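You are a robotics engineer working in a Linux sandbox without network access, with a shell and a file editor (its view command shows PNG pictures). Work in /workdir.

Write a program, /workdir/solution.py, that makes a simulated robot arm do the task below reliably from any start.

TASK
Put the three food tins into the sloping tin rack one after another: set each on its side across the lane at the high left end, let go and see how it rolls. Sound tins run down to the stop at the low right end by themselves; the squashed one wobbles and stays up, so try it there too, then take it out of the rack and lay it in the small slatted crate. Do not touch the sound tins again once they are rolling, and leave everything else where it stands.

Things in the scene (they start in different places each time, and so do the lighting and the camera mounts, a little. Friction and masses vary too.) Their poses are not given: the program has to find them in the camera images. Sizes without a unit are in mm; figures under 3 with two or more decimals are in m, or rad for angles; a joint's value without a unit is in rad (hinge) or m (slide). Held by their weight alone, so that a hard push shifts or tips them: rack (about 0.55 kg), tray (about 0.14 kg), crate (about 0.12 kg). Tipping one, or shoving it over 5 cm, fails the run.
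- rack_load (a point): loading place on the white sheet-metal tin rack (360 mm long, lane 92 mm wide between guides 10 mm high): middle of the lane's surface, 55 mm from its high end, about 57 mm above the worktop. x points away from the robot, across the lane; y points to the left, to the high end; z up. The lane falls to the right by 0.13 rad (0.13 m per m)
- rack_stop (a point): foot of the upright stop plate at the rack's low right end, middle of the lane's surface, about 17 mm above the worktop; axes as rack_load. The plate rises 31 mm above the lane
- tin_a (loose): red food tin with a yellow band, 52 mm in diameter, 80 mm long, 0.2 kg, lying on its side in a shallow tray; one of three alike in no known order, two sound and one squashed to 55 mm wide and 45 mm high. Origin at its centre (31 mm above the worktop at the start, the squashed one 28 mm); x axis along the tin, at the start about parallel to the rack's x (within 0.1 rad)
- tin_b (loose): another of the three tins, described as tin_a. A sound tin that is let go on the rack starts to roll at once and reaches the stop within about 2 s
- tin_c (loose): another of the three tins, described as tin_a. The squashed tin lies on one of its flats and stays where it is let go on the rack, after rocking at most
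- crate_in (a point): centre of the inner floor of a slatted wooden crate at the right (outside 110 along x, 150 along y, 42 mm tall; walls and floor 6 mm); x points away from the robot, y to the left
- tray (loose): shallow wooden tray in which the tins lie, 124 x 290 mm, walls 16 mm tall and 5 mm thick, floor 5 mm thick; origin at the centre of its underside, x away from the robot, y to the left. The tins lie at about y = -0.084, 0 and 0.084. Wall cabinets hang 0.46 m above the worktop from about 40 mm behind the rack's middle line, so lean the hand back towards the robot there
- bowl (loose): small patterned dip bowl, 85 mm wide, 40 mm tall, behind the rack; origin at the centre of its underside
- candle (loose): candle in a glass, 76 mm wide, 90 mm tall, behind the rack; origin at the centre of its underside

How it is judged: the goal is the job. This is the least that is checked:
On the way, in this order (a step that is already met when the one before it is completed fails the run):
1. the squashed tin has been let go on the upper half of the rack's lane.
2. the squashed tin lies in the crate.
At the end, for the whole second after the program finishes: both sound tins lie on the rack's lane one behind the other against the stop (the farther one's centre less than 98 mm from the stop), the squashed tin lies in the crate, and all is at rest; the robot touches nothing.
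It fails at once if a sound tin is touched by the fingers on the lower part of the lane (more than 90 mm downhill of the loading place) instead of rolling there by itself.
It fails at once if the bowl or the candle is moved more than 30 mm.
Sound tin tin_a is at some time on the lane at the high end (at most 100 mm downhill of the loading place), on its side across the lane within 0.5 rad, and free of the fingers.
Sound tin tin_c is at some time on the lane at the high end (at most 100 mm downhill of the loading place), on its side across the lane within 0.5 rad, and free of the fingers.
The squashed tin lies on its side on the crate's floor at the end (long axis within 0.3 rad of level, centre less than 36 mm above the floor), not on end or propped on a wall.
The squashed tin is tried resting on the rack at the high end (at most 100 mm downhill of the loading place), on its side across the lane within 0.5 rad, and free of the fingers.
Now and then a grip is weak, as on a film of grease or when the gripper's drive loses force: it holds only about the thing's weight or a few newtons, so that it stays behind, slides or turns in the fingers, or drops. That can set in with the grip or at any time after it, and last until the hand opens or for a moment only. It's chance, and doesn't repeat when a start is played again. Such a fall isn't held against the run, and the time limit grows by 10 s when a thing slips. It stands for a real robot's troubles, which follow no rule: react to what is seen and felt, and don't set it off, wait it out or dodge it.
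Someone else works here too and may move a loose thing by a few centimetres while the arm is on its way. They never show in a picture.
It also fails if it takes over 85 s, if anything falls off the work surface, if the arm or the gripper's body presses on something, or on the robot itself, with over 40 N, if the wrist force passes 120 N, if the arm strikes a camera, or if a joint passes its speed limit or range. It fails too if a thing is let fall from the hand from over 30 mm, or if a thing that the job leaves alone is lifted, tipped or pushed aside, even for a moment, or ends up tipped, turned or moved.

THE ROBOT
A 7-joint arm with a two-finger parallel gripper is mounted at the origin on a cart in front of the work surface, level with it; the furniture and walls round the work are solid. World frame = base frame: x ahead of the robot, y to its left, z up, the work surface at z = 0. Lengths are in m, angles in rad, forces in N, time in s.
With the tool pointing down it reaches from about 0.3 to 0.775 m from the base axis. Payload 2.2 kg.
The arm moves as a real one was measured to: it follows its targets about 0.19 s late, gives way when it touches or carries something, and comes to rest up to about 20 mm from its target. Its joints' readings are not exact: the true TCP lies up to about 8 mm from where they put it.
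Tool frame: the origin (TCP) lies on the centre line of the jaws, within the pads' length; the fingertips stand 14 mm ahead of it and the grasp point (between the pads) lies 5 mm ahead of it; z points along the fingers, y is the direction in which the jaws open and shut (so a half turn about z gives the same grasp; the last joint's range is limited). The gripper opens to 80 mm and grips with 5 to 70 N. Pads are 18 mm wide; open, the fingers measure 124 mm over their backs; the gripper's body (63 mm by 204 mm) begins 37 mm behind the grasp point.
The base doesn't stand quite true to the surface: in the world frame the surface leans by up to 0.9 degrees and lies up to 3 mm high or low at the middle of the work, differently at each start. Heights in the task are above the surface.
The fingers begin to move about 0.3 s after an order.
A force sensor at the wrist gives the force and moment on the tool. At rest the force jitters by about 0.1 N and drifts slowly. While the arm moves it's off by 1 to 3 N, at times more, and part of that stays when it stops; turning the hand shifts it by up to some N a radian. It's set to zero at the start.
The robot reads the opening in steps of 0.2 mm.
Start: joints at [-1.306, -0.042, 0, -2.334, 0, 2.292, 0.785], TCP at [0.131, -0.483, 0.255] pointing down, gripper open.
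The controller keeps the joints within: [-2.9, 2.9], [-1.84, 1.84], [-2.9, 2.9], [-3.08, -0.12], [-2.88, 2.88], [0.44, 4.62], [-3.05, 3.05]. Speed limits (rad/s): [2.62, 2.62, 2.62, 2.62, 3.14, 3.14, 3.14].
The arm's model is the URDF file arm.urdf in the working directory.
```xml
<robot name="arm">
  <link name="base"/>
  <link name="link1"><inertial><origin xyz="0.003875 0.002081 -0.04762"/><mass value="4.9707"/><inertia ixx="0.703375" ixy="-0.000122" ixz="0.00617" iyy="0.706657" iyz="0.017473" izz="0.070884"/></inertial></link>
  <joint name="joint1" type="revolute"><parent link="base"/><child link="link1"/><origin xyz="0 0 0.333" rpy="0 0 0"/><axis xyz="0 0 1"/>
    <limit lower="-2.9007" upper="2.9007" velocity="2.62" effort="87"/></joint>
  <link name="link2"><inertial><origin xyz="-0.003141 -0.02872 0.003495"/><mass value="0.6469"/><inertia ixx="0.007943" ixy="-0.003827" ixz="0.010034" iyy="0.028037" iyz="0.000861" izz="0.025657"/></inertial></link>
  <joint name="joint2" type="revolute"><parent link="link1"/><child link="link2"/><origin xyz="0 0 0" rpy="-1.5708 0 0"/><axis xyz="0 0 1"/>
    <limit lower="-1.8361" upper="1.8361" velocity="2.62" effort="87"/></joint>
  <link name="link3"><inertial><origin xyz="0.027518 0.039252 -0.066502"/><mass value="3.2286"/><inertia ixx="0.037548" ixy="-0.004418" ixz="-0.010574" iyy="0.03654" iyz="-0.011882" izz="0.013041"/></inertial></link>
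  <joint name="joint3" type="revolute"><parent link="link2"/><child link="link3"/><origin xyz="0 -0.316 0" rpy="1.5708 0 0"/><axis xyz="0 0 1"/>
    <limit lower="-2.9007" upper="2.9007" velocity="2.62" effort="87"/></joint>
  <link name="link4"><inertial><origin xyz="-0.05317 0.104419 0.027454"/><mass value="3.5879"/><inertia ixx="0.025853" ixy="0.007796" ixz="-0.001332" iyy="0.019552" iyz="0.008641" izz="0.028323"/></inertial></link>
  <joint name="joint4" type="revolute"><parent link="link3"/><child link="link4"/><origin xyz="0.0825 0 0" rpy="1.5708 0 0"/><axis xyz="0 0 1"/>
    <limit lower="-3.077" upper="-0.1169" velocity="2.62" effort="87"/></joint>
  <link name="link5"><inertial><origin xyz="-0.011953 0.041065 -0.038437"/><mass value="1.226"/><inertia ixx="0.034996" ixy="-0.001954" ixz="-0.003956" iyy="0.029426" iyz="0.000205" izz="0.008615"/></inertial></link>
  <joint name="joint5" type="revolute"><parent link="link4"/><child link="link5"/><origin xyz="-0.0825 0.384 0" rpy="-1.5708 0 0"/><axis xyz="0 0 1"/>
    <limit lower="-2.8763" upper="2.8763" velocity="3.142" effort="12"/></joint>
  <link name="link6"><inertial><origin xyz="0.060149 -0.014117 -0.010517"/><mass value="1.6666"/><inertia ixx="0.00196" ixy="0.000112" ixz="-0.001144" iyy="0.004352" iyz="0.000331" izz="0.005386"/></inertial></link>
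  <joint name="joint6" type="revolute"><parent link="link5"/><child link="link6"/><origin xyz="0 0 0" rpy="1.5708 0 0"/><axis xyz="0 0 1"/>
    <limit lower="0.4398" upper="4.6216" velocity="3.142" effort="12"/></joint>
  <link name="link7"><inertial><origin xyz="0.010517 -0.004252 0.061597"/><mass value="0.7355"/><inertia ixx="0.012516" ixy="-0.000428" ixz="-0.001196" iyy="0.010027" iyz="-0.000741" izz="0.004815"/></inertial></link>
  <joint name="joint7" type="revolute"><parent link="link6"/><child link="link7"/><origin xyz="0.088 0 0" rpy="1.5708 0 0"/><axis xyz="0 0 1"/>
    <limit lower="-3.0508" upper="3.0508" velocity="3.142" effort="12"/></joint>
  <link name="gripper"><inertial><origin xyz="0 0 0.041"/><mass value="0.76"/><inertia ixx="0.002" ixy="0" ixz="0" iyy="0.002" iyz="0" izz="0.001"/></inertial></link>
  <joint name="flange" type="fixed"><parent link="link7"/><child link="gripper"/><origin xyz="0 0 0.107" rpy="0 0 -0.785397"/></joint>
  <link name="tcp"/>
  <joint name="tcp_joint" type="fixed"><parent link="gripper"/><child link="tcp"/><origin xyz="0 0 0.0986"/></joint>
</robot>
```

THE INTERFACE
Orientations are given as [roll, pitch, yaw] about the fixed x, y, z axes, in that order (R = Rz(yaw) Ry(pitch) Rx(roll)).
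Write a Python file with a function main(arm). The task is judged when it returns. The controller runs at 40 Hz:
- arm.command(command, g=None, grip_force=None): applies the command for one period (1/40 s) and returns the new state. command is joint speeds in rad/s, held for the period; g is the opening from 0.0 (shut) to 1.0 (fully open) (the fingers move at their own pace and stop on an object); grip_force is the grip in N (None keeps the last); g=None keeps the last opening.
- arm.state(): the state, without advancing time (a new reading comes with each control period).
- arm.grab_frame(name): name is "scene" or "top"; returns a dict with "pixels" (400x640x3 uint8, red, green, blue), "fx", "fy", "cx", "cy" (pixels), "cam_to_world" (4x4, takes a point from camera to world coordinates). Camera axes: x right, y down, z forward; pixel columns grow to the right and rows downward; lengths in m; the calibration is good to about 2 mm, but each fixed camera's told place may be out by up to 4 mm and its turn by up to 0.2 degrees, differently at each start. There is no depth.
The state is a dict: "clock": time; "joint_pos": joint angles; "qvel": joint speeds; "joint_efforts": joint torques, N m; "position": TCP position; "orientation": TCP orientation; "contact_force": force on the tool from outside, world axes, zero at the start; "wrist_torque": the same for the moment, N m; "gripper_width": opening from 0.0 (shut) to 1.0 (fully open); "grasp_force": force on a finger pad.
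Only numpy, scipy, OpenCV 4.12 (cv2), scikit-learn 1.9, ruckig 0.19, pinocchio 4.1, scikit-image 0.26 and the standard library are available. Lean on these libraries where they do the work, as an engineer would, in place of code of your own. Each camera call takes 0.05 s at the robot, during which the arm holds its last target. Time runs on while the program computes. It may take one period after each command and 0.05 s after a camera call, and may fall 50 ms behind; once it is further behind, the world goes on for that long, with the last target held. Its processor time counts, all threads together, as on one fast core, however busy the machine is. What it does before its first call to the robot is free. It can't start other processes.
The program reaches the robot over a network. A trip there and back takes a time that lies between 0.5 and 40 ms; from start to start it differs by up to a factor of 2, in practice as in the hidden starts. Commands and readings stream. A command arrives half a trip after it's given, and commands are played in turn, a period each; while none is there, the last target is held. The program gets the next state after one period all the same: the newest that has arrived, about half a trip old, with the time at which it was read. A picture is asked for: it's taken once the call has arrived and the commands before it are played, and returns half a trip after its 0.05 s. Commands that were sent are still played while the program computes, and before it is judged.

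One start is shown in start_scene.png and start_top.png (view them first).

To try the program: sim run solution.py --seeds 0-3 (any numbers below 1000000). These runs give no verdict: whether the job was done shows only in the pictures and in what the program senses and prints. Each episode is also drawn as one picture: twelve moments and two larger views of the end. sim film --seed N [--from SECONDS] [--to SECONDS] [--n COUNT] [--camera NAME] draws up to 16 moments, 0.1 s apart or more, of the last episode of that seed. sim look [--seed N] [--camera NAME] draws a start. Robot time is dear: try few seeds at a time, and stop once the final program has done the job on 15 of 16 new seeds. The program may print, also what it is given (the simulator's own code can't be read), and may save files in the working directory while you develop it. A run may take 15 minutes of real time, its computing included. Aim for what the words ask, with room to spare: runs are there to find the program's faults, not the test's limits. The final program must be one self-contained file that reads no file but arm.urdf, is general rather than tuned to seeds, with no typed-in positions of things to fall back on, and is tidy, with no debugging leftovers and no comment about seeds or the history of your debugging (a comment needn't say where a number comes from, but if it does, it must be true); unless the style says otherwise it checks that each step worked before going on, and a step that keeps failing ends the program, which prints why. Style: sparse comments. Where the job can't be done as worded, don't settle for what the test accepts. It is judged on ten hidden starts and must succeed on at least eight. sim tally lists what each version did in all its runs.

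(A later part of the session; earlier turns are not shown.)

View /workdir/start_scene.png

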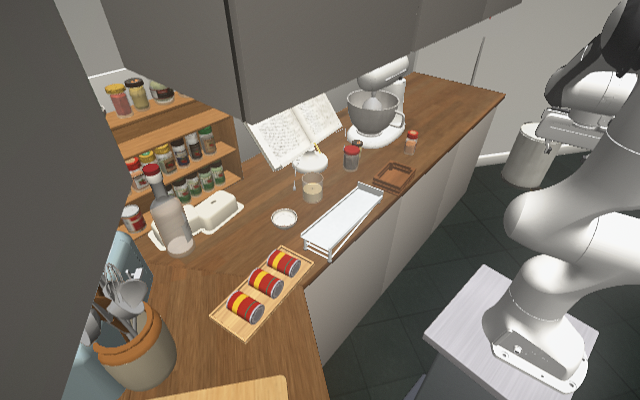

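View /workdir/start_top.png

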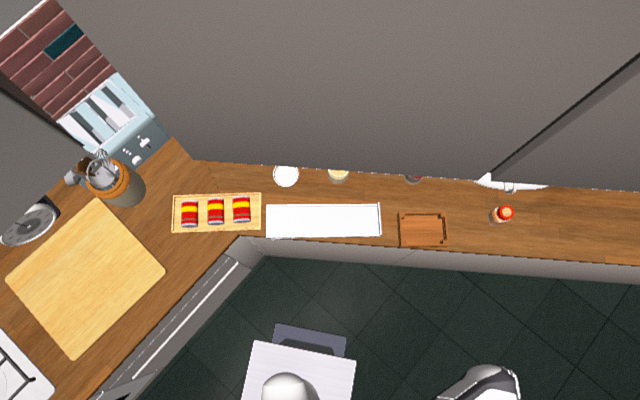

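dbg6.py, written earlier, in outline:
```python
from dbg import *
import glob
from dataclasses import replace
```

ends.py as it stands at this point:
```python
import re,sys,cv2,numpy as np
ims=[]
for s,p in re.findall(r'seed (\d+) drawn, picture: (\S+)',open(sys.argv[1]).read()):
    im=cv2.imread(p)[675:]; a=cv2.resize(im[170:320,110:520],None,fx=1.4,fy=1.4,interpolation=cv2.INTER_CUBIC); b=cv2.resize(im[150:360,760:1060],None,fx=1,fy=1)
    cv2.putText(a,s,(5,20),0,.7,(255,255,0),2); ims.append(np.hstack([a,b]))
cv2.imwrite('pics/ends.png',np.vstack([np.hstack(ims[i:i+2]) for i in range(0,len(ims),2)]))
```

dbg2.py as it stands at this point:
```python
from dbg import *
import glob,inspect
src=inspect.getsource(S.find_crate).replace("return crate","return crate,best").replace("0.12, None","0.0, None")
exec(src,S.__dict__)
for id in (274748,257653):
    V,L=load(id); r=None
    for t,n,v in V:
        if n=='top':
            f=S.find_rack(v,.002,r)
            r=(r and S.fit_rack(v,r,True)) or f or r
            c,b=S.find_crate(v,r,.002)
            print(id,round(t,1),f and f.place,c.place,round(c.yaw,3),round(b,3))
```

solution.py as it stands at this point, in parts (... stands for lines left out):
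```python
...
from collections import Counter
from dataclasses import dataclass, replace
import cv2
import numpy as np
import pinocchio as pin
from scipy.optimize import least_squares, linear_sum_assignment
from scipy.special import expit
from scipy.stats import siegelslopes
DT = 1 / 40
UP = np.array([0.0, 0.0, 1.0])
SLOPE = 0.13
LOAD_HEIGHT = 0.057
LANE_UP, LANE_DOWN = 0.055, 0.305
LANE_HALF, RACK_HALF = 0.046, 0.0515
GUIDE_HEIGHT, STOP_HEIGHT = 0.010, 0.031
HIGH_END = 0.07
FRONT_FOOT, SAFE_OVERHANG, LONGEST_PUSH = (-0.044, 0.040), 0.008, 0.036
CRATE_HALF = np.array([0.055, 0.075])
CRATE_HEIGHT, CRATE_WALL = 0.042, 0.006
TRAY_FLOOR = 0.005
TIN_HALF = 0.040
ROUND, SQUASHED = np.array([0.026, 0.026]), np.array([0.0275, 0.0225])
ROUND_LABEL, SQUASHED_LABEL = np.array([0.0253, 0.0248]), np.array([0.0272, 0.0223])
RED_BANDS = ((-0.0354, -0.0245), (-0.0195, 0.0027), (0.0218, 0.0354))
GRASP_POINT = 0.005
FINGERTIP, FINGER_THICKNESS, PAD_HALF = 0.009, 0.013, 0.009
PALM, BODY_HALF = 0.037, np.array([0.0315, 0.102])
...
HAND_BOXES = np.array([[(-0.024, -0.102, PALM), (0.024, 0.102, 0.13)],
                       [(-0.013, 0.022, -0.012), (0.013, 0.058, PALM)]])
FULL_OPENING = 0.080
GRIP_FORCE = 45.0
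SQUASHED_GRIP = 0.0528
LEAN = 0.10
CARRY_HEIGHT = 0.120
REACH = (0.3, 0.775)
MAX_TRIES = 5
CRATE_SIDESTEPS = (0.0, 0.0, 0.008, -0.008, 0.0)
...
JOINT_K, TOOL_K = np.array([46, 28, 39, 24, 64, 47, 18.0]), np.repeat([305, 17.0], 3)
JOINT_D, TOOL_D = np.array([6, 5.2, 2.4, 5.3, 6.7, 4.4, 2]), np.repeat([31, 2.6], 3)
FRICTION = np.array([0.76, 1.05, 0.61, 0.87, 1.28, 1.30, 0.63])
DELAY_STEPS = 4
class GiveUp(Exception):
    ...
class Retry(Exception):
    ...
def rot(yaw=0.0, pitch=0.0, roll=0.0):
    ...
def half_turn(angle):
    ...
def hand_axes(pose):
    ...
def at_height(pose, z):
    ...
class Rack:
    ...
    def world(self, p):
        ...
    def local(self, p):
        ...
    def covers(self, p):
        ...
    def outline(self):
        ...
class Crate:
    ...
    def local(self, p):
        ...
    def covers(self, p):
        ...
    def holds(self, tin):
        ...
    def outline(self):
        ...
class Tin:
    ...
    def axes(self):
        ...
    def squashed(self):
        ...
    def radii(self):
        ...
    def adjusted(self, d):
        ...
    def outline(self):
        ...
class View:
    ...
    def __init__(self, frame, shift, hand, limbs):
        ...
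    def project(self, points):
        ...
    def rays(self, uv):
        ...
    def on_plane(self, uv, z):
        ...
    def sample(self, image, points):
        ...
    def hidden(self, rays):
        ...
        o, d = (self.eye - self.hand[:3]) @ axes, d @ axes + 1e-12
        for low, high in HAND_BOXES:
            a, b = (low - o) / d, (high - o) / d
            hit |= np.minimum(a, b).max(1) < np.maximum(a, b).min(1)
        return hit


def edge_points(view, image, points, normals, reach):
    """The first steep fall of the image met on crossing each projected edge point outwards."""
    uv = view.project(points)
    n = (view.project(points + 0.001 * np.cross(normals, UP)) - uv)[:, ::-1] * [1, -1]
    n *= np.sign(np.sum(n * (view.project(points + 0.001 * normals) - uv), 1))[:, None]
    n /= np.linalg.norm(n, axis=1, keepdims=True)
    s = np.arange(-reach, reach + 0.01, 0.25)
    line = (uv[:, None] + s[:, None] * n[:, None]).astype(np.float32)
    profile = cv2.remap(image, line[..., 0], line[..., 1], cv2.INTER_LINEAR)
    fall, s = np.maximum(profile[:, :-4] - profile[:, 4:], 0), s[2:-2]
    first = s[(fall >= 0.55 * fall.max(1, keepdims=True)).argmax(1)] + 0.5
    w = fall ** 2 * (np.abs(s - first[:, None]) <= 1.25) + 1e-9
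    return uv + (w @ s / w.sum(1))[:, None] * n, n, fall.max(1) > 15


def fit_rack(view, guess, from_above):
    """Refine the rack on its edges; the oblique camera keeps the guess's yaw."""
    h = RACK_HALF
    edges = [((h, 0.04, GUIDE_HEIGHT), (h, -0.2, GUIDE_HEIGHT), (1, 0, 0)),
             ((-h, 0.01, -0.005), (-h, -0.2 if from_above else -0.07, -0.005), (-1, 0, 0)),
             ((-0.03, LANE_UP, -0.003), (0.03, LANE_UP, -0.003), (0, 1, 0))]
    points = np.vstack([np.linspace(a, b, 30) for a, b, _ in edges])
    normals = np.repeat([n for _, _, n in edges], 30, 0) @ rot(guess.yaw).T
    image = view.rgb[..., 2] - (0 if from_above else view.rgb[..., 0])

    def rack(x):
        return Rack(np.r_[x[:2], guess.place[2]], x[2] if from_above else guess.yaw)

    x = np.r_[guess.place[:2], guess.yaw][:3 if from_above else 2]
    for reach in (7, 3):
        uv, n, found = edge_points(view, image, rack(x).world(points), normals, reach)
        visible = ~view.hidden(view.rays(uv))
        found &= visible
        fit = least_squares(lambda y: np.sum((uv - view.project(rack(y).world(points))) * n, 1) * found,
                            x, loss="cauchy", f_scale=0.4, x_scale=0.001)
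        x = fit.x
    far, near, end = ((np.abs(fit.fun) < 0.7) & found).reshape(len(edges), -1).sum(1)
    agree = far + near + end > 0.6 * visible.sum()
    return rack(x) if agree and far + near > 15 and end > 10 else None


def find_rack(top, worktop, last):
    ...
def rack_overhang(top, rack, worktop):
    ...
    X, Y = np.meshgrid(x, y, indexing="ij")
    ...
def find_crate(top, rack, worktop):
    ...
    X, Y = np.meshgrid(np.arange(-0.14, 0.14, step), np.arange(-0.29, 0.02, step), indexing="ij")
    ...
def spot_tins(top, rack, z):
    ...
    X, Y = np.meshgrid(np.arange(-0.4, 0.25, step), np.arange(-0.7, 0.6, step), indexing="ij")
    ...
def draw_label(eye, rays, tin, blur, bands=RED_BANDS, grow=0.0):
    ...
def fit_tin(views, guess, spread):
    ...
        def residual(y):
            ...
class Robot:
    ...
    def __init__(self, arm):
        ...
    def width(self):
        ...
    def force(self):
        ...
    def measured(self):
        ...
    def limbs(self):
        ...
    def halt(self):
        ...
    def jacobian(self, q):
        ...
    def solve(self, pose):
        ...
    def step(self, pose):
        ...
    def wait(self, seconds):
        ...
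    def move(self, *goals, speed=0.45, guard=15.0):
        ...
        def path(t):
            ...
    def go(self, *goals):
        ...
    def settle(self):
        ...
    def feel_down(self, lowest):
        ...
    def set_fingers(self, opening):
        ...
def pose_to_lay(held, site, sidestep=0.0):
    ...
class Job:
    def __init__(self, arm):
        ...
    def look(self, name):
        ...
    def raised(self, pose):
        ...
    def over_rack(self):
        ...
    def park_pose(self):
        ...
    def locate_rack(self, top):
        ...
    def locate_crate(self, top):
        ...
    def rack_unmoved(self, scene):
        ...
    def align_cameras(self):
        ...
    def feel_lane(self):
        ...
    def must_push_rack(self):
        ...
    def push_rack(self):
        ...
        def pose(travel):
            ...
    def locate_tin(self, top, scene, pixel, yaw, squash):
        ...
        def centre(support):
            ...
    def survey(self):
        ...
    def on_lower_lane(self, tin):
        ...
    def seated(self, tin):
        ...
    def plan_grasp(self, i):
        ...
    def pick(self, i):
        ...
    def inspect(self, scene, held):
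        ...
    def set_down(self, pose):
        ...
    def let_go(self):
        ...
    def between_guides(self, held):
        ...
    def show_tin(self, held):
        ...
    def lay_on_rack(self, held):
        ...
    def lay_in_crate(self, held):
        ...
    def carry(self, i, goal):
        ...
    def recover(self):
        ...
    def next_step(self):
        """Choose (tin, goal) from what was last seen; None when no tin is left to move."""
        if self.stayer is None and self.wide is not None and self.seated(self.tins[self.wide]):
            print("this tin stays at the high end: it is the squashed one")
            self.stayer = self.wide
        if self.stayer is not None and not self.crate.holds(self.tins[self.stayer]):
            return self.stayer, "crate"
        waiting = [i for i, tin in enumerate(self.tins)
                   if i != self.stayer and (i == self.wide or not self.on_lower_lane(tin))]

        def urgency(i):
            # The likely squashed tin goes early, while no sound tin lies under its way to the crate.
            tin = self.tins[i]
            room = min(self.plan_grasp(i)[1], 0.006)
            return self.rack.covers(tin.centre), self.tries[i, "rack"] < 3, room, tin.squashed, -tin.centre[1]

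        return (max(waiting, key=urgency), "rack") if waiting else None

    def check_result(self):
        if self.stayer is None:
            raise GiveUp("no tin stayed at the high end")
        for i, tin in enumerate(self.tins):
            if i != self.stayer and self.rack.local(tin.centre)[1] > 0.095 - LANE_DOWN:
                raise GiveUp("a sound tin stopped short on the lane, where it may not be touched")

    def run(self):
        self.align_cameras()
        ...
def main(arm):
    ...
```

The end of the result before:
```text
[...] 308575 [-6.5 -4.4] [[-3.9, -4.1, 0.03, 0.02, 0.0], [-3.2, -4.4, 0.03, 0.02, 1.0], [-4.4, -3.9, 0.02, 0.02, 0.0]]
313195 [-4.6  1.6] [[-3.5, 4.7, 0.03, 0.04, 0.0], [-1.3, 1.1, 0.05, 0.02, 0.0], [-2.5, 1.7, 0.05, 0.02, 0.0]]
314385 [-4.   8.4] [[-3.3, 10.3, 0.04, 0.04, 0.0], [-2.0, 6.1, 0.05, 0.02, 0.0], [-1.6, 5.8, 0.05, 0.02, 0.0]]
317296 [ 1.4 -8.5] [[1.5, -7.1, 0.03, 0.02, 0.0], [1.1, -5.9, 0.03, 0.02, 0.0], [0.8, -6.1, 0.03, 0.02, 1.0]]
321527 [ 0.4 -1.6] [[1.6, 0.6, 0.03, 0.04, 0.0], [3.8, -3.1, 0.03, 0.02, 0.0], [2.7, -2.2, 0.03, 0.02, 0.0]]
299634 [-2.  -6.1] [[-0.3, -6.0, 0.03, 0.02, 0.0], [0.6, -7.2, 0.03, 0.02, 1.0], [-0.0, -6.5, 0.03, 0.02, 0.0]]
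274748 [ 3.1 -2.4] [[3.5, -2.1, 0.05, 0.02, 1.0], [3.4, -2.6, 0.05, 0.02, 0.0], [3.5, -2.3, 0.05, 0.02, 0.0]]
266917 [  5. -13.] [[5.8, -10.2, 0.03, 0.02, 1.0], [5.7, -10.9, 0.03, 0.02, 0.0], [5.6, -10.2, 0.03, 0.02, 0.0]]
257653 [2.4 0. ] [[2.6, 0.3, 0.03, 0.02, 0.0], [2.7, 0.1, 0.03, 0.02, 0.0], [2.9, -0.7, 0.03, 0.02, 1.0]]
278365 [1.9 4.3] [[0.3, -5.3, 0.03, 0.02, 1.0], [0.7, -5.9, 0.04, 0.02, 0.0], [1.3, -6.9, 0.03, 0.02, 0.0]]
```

```bash
cd /workdir && cat > dbg7.py <<'E'
from dbg6 import *
import inspect
src=inspect.getsource(S.edge_points)
D=[]
for name,top,sc in starts():
    r=S.find_rack(top,0,None); out=[]
    for px,yaw in S.spot_tins(top,r,.06):
        t=S.Tin(top.on_plane(px[None],.051)[0]-.022*S.UP,yaw,squash=.4)
        t=S.fit_tin([top],t,[.01,.01,0,.2,0,.3]); t=replace(t,squash=float(t.squashed)); t.centre[2]=.005+t.radii[1]
        t=S.fit_tin([top],t,[.01,.01,0,.2,0,0]); u=S.fit_tin([sc],t,[.02,.02,0,.0,0,0]); out.append(u.centre-t.centre)
    D.append((name,r,sc,np.median(out,0)))
for th in (.55,.4,.3,.22,.15):
    exec(src.replace('0.55',str(th)),S.__dict__); E=[];none=0
    for name,r,sc,off in D:
        for g in ([0,0,0],off,off+[0,.006,0],off-[0,.006,0],off+[.005,0,0]):
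            s=S.fit_rack(sc,S.Rack(r.place+g,r.yaw),False)
            if s is None: none+=1
            else: E.append(((s.place-r.place-off)@S.rot(r.yaw))[:2]*1000)
    E=np.array(E); print(th,'none',none,'mean',E.mean(0),'sd',E.std(0),'min',E.min(0),'max',E.max(0),'out',(abs(E).max(1)>5.5).sum())
E
python3 dbg7.py
```

```text
0.55 none 0 mean [-1.09  -0.216] sd [1.194 1.792] min [-4.121 -3.979] max [ 1.173 10.189] out 2
0.4 none 0 mean [-1.026 -0.336] sd [1.25  1.503] min [-4.129 -3.982] max [2.414 3.219] out 0
0.3 none 9 mean [-0.949 -0.315] sd [1.336 1.528] min [-4.115 -3.991] max [2.658 3.219] out 0
0.22 none 13 mean [-0.8   -0.223] sd [1.85 1.41] min [-12.176  -3.868] max [6.237 3.22 ] out 2
0.15 none 28 mean [-0.464 -0.325] sd [2.266 1.565] min [-12.162  -4.054] max [6.821 3.219] out 9
```

```bash
cd /workdir && cp solution.py v20.py && python3 - <<'E'
s=open('solution.py').read()
def rep(a,b,n=1):
    global s
    assert s.count(a)==n,(a,s.count(a))
    s=s.replace(a,b)
rep('''def edge_points(view, image, points, normals, reach):
    """The first steep fall of the image met on crossing each projected edge point outwards."""''','''def edge_points(view, image, points, normals, reach, share):
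    """On crossing each projected edge point outwards, the first fall that is this share of the steepest."""''')
rep("(fall >= 0.55 * fall.max(1, keepdims=True))","(fall >= (share * fall.max(1))[:, None])")
rep("""    image = view.rgb[..., 2] - (0 if from_above else view.rgb[..., 0])
""","""    image = view.rgb[..., 2] - (0 if from_above else view.rgb[..., 0])
    # From the side, only a faint gap parts the lane's end from the cross-rail under it.
    share = np.repeat([0.55, 0.55, 0.55 if from_above else 0.25], 30)
""")
rep("normals, reach)\n        visible","normals, reach, share)\n        visible")
rep("""        if self.stayer is None and self.wide is not None and self.seated(self.tins[self.wide]):
            print("this tin stays at the high end: it is the squashed one")
            self.stayer = self.wide
""","""        for i, tin in enumerate(self.tins):
            # A tin that did not feel squashed gets a second chance to roll.
            if self.stayer is None and self.seated(tin) and (i == self.wide or self.tries[i, "rack"] > 1):
                print("this tin stays at the high end: it is the squashed one")
                self.stayer = i
""")
open('solution.py','w').write(s)
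d=open('dbg7.py').read().replace("src=inspect.getsource(S.edge_points)","src=inspect.getsource(S.fit_rack)").replace("src.replace('0.55',str(th))","src.replace('else 0.25','else '+str(th))").replace("(.55,.4,.3,.22,.15)","(.55,.45,.35,.3,.25,.2,.15)")
d+='''
exec(src,S.__dict__)
for id in (274748,266917,257653,283923,299634):
    V,L=load(id); r=None; print(id,end=': ')
    for t,n,v in V:
        if t<9.5: continue
        if n=='top':
            z={274748:.0032,266917:.0062,257653:.0017,283923:-.0003,299634:.0046}[id]
            r=(r and S.fit_rack(v,r,True)) or S.find_rack(v,z,r) or r
        elif r and np.linalg.norm(v.hand[:2]-r.place[:2])<.02:
            s=S.fit_rack(v,r,False); print(s and ((s.place-r.place)*1000)[:2].round(1),end=' ')
    print()
'''
open('dbg7.py','w').write(d)
E
python3 dbg7.py; awk 'length>120' solution.py
```

```text
0.55 none 0 mean [-1.09  -0.216] sd [1.194 1.792] min [-4.121 -3.979] max [ 1.173 10.189] out 2
0.45 none 0 mean [-1.099 -0.332] sd [1.185 1.503] min [-4.128 -3.985] max [1.03  3.219] out 0
0.35 none 0 mean [-1.101 -0.339] sd [1.185 1.503] min [-4.128 -3.986] max [1.025 3.217] out 0
0.3 none 0 mean [-1.101 -0.343] sd [1.186 1.504] min [-4.13  -3.992] max [1.026 3.218] out 0
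0.25 none 0 mean [-1.102 -0.348] sd [1.186 1.504] min [-4.133 -4.003] max [1.026 3.219] out 0
0.2 none 0 mean [-1.104 -0.363] sd [1.186 1.506] min [-4.132 -4.032] max [1.028 3.219] out 0
0.15 none 0 mean [-1.107 -0.391] sd [1.187 1.511] min [-4.137 -4.074] max [1.021 3.219] out 0
274748: [-0.2  0.1] [-0.2  0.1] [-0.3  0.1] [-0.2  0.1] [-0.2  0.1] [-0.2  0.1] [-0.2  0.1] [0.2 0.3] [0.2 0.3] 
266917: [-0.4  0.1] [-0.4  0.1] [-0.2  0.1] [-0.4  0.1] [-0.4  0.1] [-0.4  0.1] [-0.7  0.1] [-0.7  0.1] 
257653: 
283923: [ 0.1 -0.6] [ 0.1 -0.6] [ 0.1 -0.5] [ 0.2 -0.6] [ 0.1 -0.6] [ 0.1 -0.6] [ 0.1 -0.6] [ 0.1 -0.6] 
299634: [-0.6 -0.3] [-0.5 -0.3] [-0.5 -0.4] [-0.4 -0.3] [-0.5 -0.3] [-0.5 -0.3] [-0.5 -0.2] [-0.5 -0.2]
```

```bash
cd /workdir && python3 - <<'E'
s=open('solution.py').read()
a='''            if self.stayer is None and self.seated(tin) and (i == self.wide or self.tries[i, "rack"] > 1):
'''
b='''            suspect = self.tries[i, "rack"] > 1 if self.wide is None else i == self.wide
            if self.stayer is None and suspect and self.seated(tin):
'''
assert a in s; open('solution.py','w').write(s.replace(a,b))
E
sim run solution.py --seeds 402 | grep -v -e drawn -e printed | sed 's/peaks (.*limit)//'
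```

```text
seed 402: ran (71.83 s, 0.68 s of it while the program computed)
  : {'wrist_N': 5.88, 'joint_speed': 0.52}; upsets: ['rack was moved 20 mm at 1.9 s']
    the rack is no longer where it was seen
    trying again: the tin slipped out of the fingers
    this tin stays at the high end: it is the squashed one
    done: two tins at the stop, the squashed one in the crate
1 run
```

```bash
cd /workdir && sim run solution.py --seeds 600-607 | tee f5.txt | grep -v -e drawn -e printed | sed 's/peaks (.*limit)//'; python3 ends.py f5.txt
```

View /workdir/pics/ends.png

```text
seed 600: ran (71.88 s, 0.82 s of it while the program computed)
  : {'wrist_N': 5.54, 'joint_speed': 0.5}
    a foot of the rack stands 9 mm over the edge: pushing it back
    this tin stays at the high end: it is the squashed one
    trying again: the tin slipped out of the fingers
    done: two tins at the stop, the squashed one in the crate
seed 601: ran (58.67 s, 0.57 s of it while the program computed)
  : {'wrist_N': 5.13, 'joint_speed': 0.5}
    this tin stays at the high end: it is the squashed one
    done: two tins at the stop, the squashed one in the crate
seed 602: ran (60.65 s, 0.57 s of it while the program computed)
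  : {'wrist_N': 6.66, 'joint_speed': 0.52}
    this tin stays at the high end: it is the squashed one
    done: two tins at the stop, the squashed one in the crate
seed 603: ran (59.4 s, 0.57 s of it while the program computed)
  : {'wrist_N': 6.18, 'joint_speed': 0.51}
    this tin stays at the high end: it is the squashed one
    done: two tins at the stop, the squashed one in the crate
seed 604: ran (63.67 s, 0.56 s of it while the program computed)
  : {'wrist_N': 5.53, 'joint_speed': 0.51}; upsets: ['rack was moved 19 mm at 2.5 s']
    the rack is no longer where it was seen
    this tin stays at the high end: it is the squashed one
    done: two tins at the stop, the squashed one in the crate
seed 605: ran (60.42 s, 0.54 s of it while the program computed)
  : {'wrist_N': 5.93, 'joint_speed': 0.53}
    this tin stays at the high end: it is the squashed one
    done: two tins at the stop, the squashed one in the crate
seed 606: ran (65.13 s, 0.57 s of it while the program computed)
  : {'wrist_N': 5.54, 'joint_speed': 0.52}; upsets: ['rack was moved 31 mm at 1.8 s']
    the rack is no longer where it was seen
    this tin stays at the high end: it is the squashed one
    done: two tins at the stop, the squashed one in the crate
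seed 607: ran (63.09 s, 0.55 s of it while the program computed)
  : {'wrist_N': 4.79, 'joint_speed': 0.5}; upsets: ['rack was moved 21 mm at 2.0 s']
    the rack is no longer where it was seen
    this tin stays at the high end: it is the squashed one
    done: two tins at the stop, the squashed one in the crate
8 run
```

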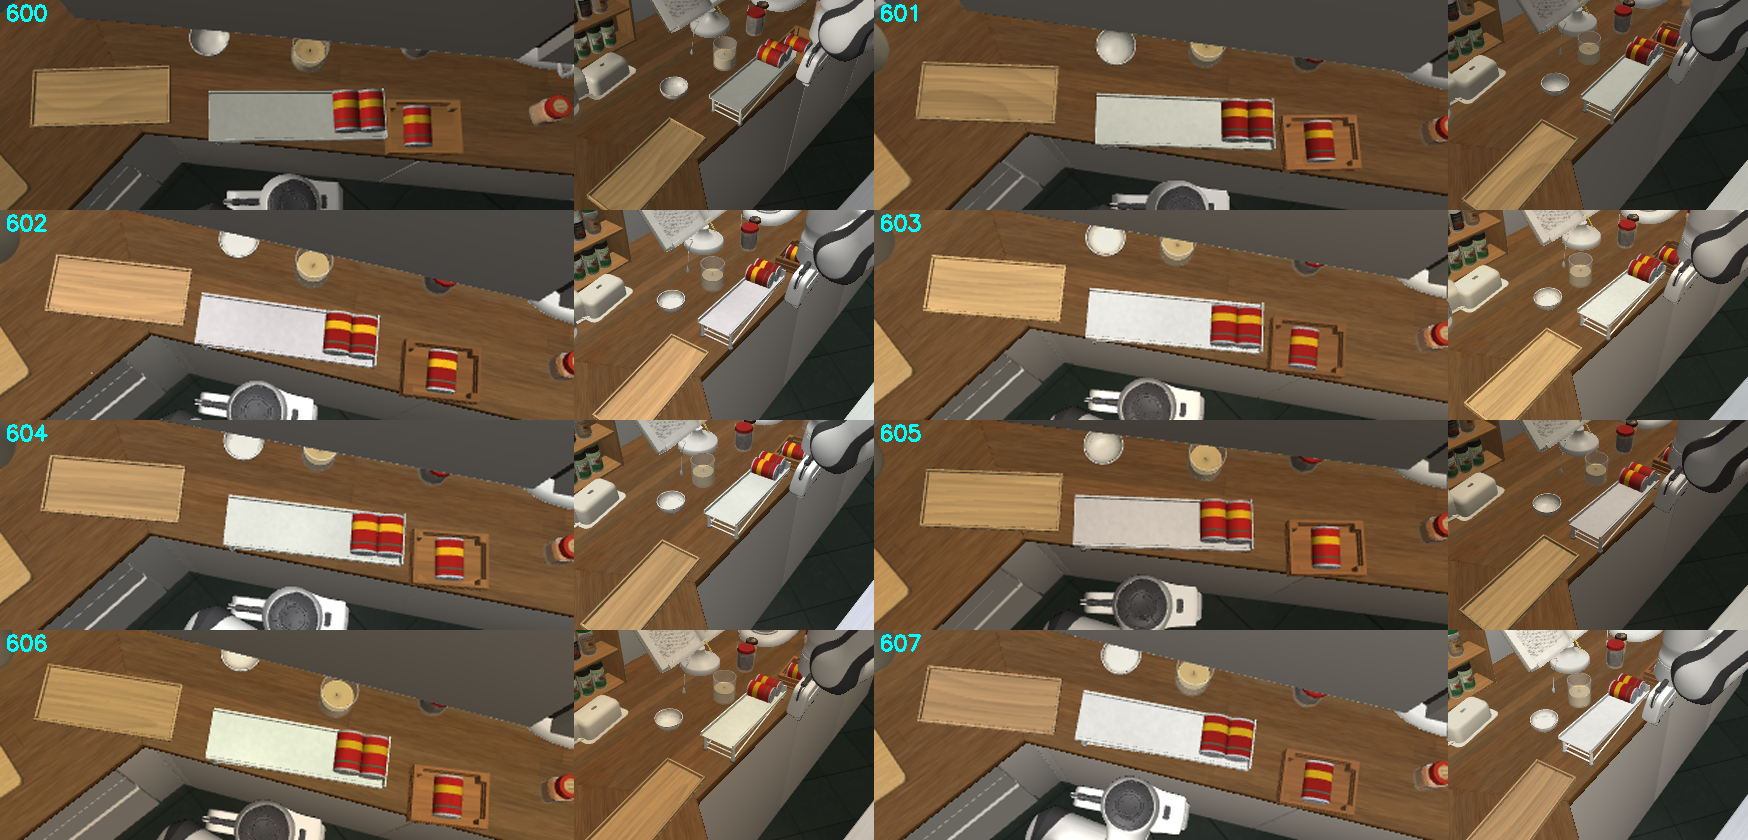

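```bash
cd /workdir && sim run solution.py --seeds 608-615 | tee f6.txt | grep -v -e drawn -e printed | sed 's/peaks (.*limit)//'; python3 ends.py f6.txt; sim tally | tail -9
```

View /workdir/pics/ends.png

```text
seed 608: ran (75.26 s, 0.57 s of it while the program computed)
  : {'wrist_N': 7.37, 'joint_speed': 0.57}; upsets: ['rack was moved 16 mm at 2.1 s']
    the rack is no longer where it was seen
    this tin stays at the high end: it is the squashed one
    the tin met an edge of the crate
    the tin met an edge of the crate
    done: two tins at the stop, the squashed one in the crate
seed 609: ran (63.53 s, 0.56 s of it while the program computed)
  : {'wrist_N': 5.1, 'joint_speed': 0.5}; upsets: ['rack was moved 28 mm at 2.0 s']
    the rack is no longer where it was seen
    this tin stays at the high end: it is the squashed one
    done: two tins at the stop, the squashed one in the crate
seed 610: ran (59.08 s, 0.57 s of it while the program computed)
  : {'wrist_N': 5.9, 'joint_speed': 0.5}
    this tin stays at the high end: it is the squashed one
    done: two tins at the stop, the squashed one in the crate
seed 611: ran (59.08 s, 0.61 s of it while the program computed)
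  : {'wrist_N': 5.54, 'joint_speed': 0.51}
    this tin stays at the high end: it is the squashed one
    done: two tins at the stop, the squashed one in the crate
seed 612: ran (59.2 s, 0.56 s of it while the program computed)
  : {'wrist_N': 5.15, 'joint_speed': 0.51}
    this tin stays at the high end: it is the squashed one
    done: two tins at the stop, the squashed one in the crate
seed 613: ran (60.44 s, 0.56 s of it while the program computed)
  : {'wrist_N': 6.06, 'joint_speed': 0.54}
    this tin stays at the high end: it is the squashed one
    done: two tins at the stop, the squashed one in the crate
seed 614: ran (63.48 s, 0.69 s of it while the program computed)
  : {'wrist_N': 5.65, 'joint_speed': 0.5}
    a foot of the rack stands 9 mm over the edge: pushing it back
    this tin stays at the high end: it is the squashed one
    done: two tins at the stop, the squashed one in the crate
seed 615: ran (62.89 s, 0.6 s of it while the program computed)
  : {'wrist_N': 5.48, 'joint_speed': 0.52}; upsets: ['rack was moved 25 mm at 1.9 s']
    the rack is no longer where it was seen
    this tin stays at the high end: it is the squashed one
    done: two tins at the stop, the squashed one in the crate
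8 run
version 15, dev.py: 1 runs, on seeds 205; peak wrist force 8 N, highest fall 0 mm, largest shift of a thing to be left alone 0 mm
version 16, dev.py: 1 runs, on seeds 203; peak wrist force 5 N, highest fall 0 mm, largest shift of a thing to be left alone 0 mm
version 17, solution.py: 8 runs, on seeds 300-307; peak wrist force 6 N, highest fall 882 mm, largest shift of a thing to be left alone 0 mm
version 18, dev.py: 1 runs, on seeds 306; peak wrist force 6 N, highest fall 882 mm, largest shift of a thing to be left alone 0 mm
version 19, dev.py: 2 runs, on seeds 3,306; peak wrist force 6 N, highest fall 0 mm, largest shift of a thing to be left alone 0 mm
version 20, dev.py: 3 runs, on seeds 3,306,402; peak wrist force 6 N, highest fall 1 mm, largest shift of a thing to be left alone 0 mm
version 21, solution.py: 8 runs, on seeds 400-407; peak wrist force 11 N, highest fall 1 mm, largest shift of a thing to be left alone 0 mm
version 22, probe2.py: 30 runs, on seeds 500-529; peak wrist force 0 N, highest fall 0 mm, largest shift of a thing to be left alone 0 mm
version 23, solution.py as it stands: 17 runs, on seeds 402,600-615; peak wrist force 7 N, highest fall 0 mm, largest shift of a thing to be left alone 0 mm
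```

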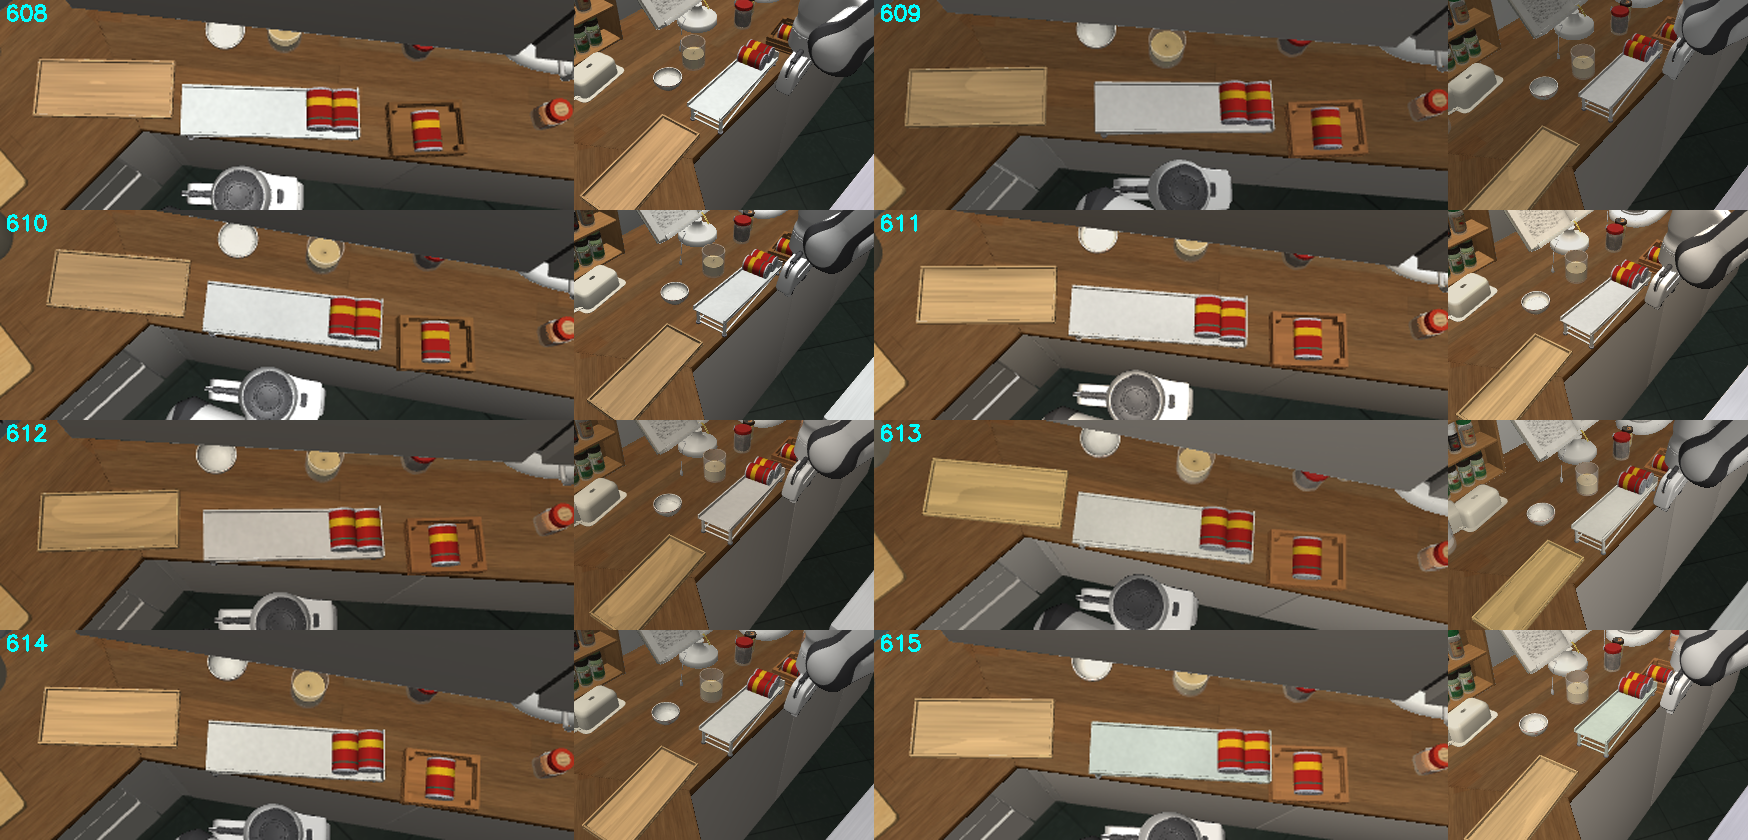

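```bash
cd /workdir && sim film --seed 608 --from 32 --to 48 --n 16 --camera top; grep -n -i -e seed -e pickle -e 'open(' -e debug solution.py; grep -n '#' solution.py; wc -l solution.py; python3 - <<'E'
import ast,re
s=open('/workdir/solution.py').read()
t=ast.parse(s)
names=[n.name for n in ast.walk(t) if isinstance(n,(ast.FunctionDef,ast.ClassDef))]+re.findall(r'\b[A-Z][A-Z_]{2,}\b',s)
print({n for n in names if len(re.findall(r'\b'+n+r'\b',s))<2})
E
cp $(ls -t pics/part_*_608.png | head -1) pics/z.png
```

View /workdir/pics/z.png

```text
picture: /workdir/pics/part_8_608.png
38:# What of the hand can hide a tin: the body, and the finger nearer the oblique camera.
50:# Joint servo model: stiffness and damping per joint and at the tool, and dry friction.
173:        # R - 2G + B is about zero on wood, white and grey alike; the local peak removes shading.
231:    # From the side, only a faint gap parts the lane's end from the cross-rail under it.
527:        self.wide = None  # the tin that felt squashed between the fingers
528:        self.stayer = None  # the tin that stayed at the high end
574:            # Behind the lane's middle the rack stands firm even with a front foot off the worktop.
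713:            # A fingertip on the tray's wall still leaves the pads beside the tin's widest part.
838:            # A tin that did not feel squashed gets a second chance to roll.
849:            # The likely squashed tin goes early, while no sound tin lies under its way to the crate.
893 solution.py
{'main', 'MORPH_OPEN', 'LOCAL_WORLD_ALIGNED', 'RETR_EXTERNAL', 'CHAIN_APPROX_SIMPLE'}
```

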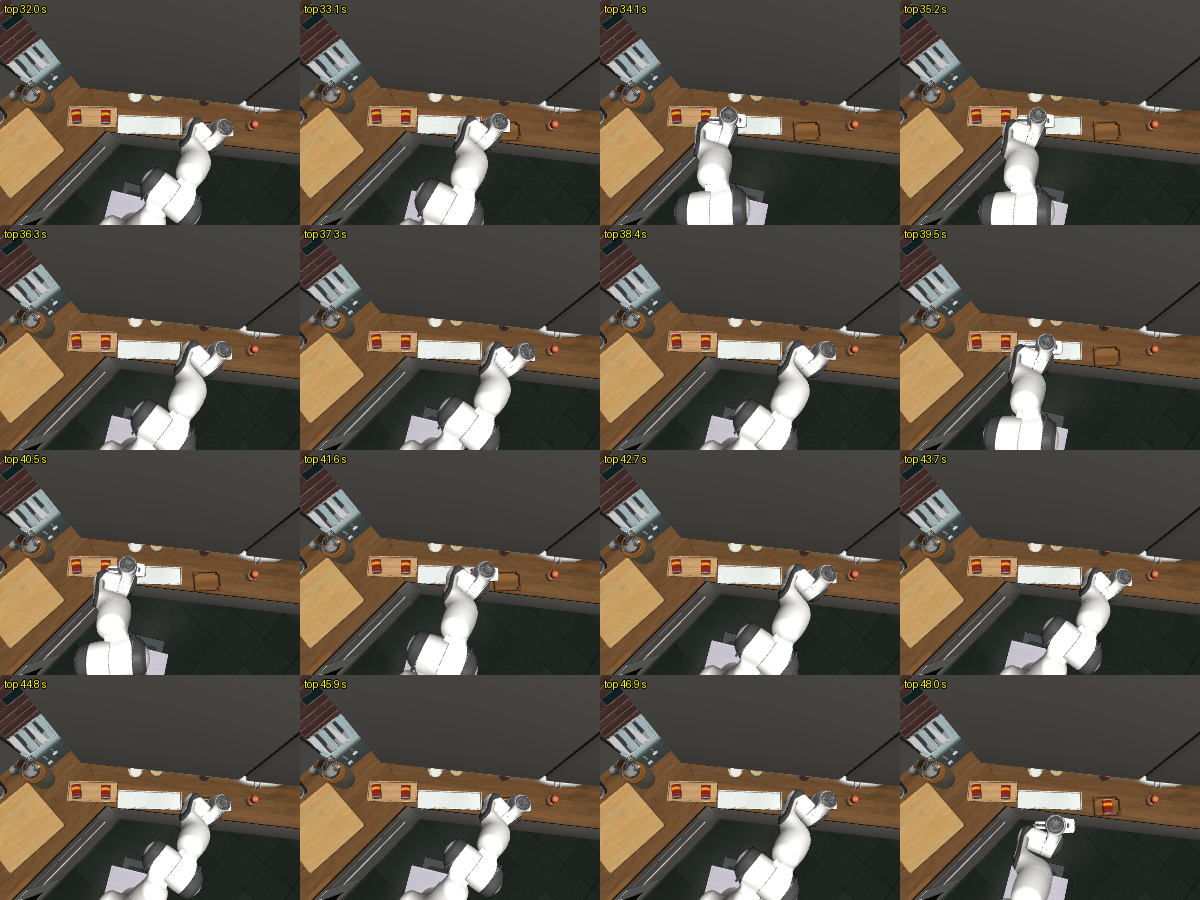

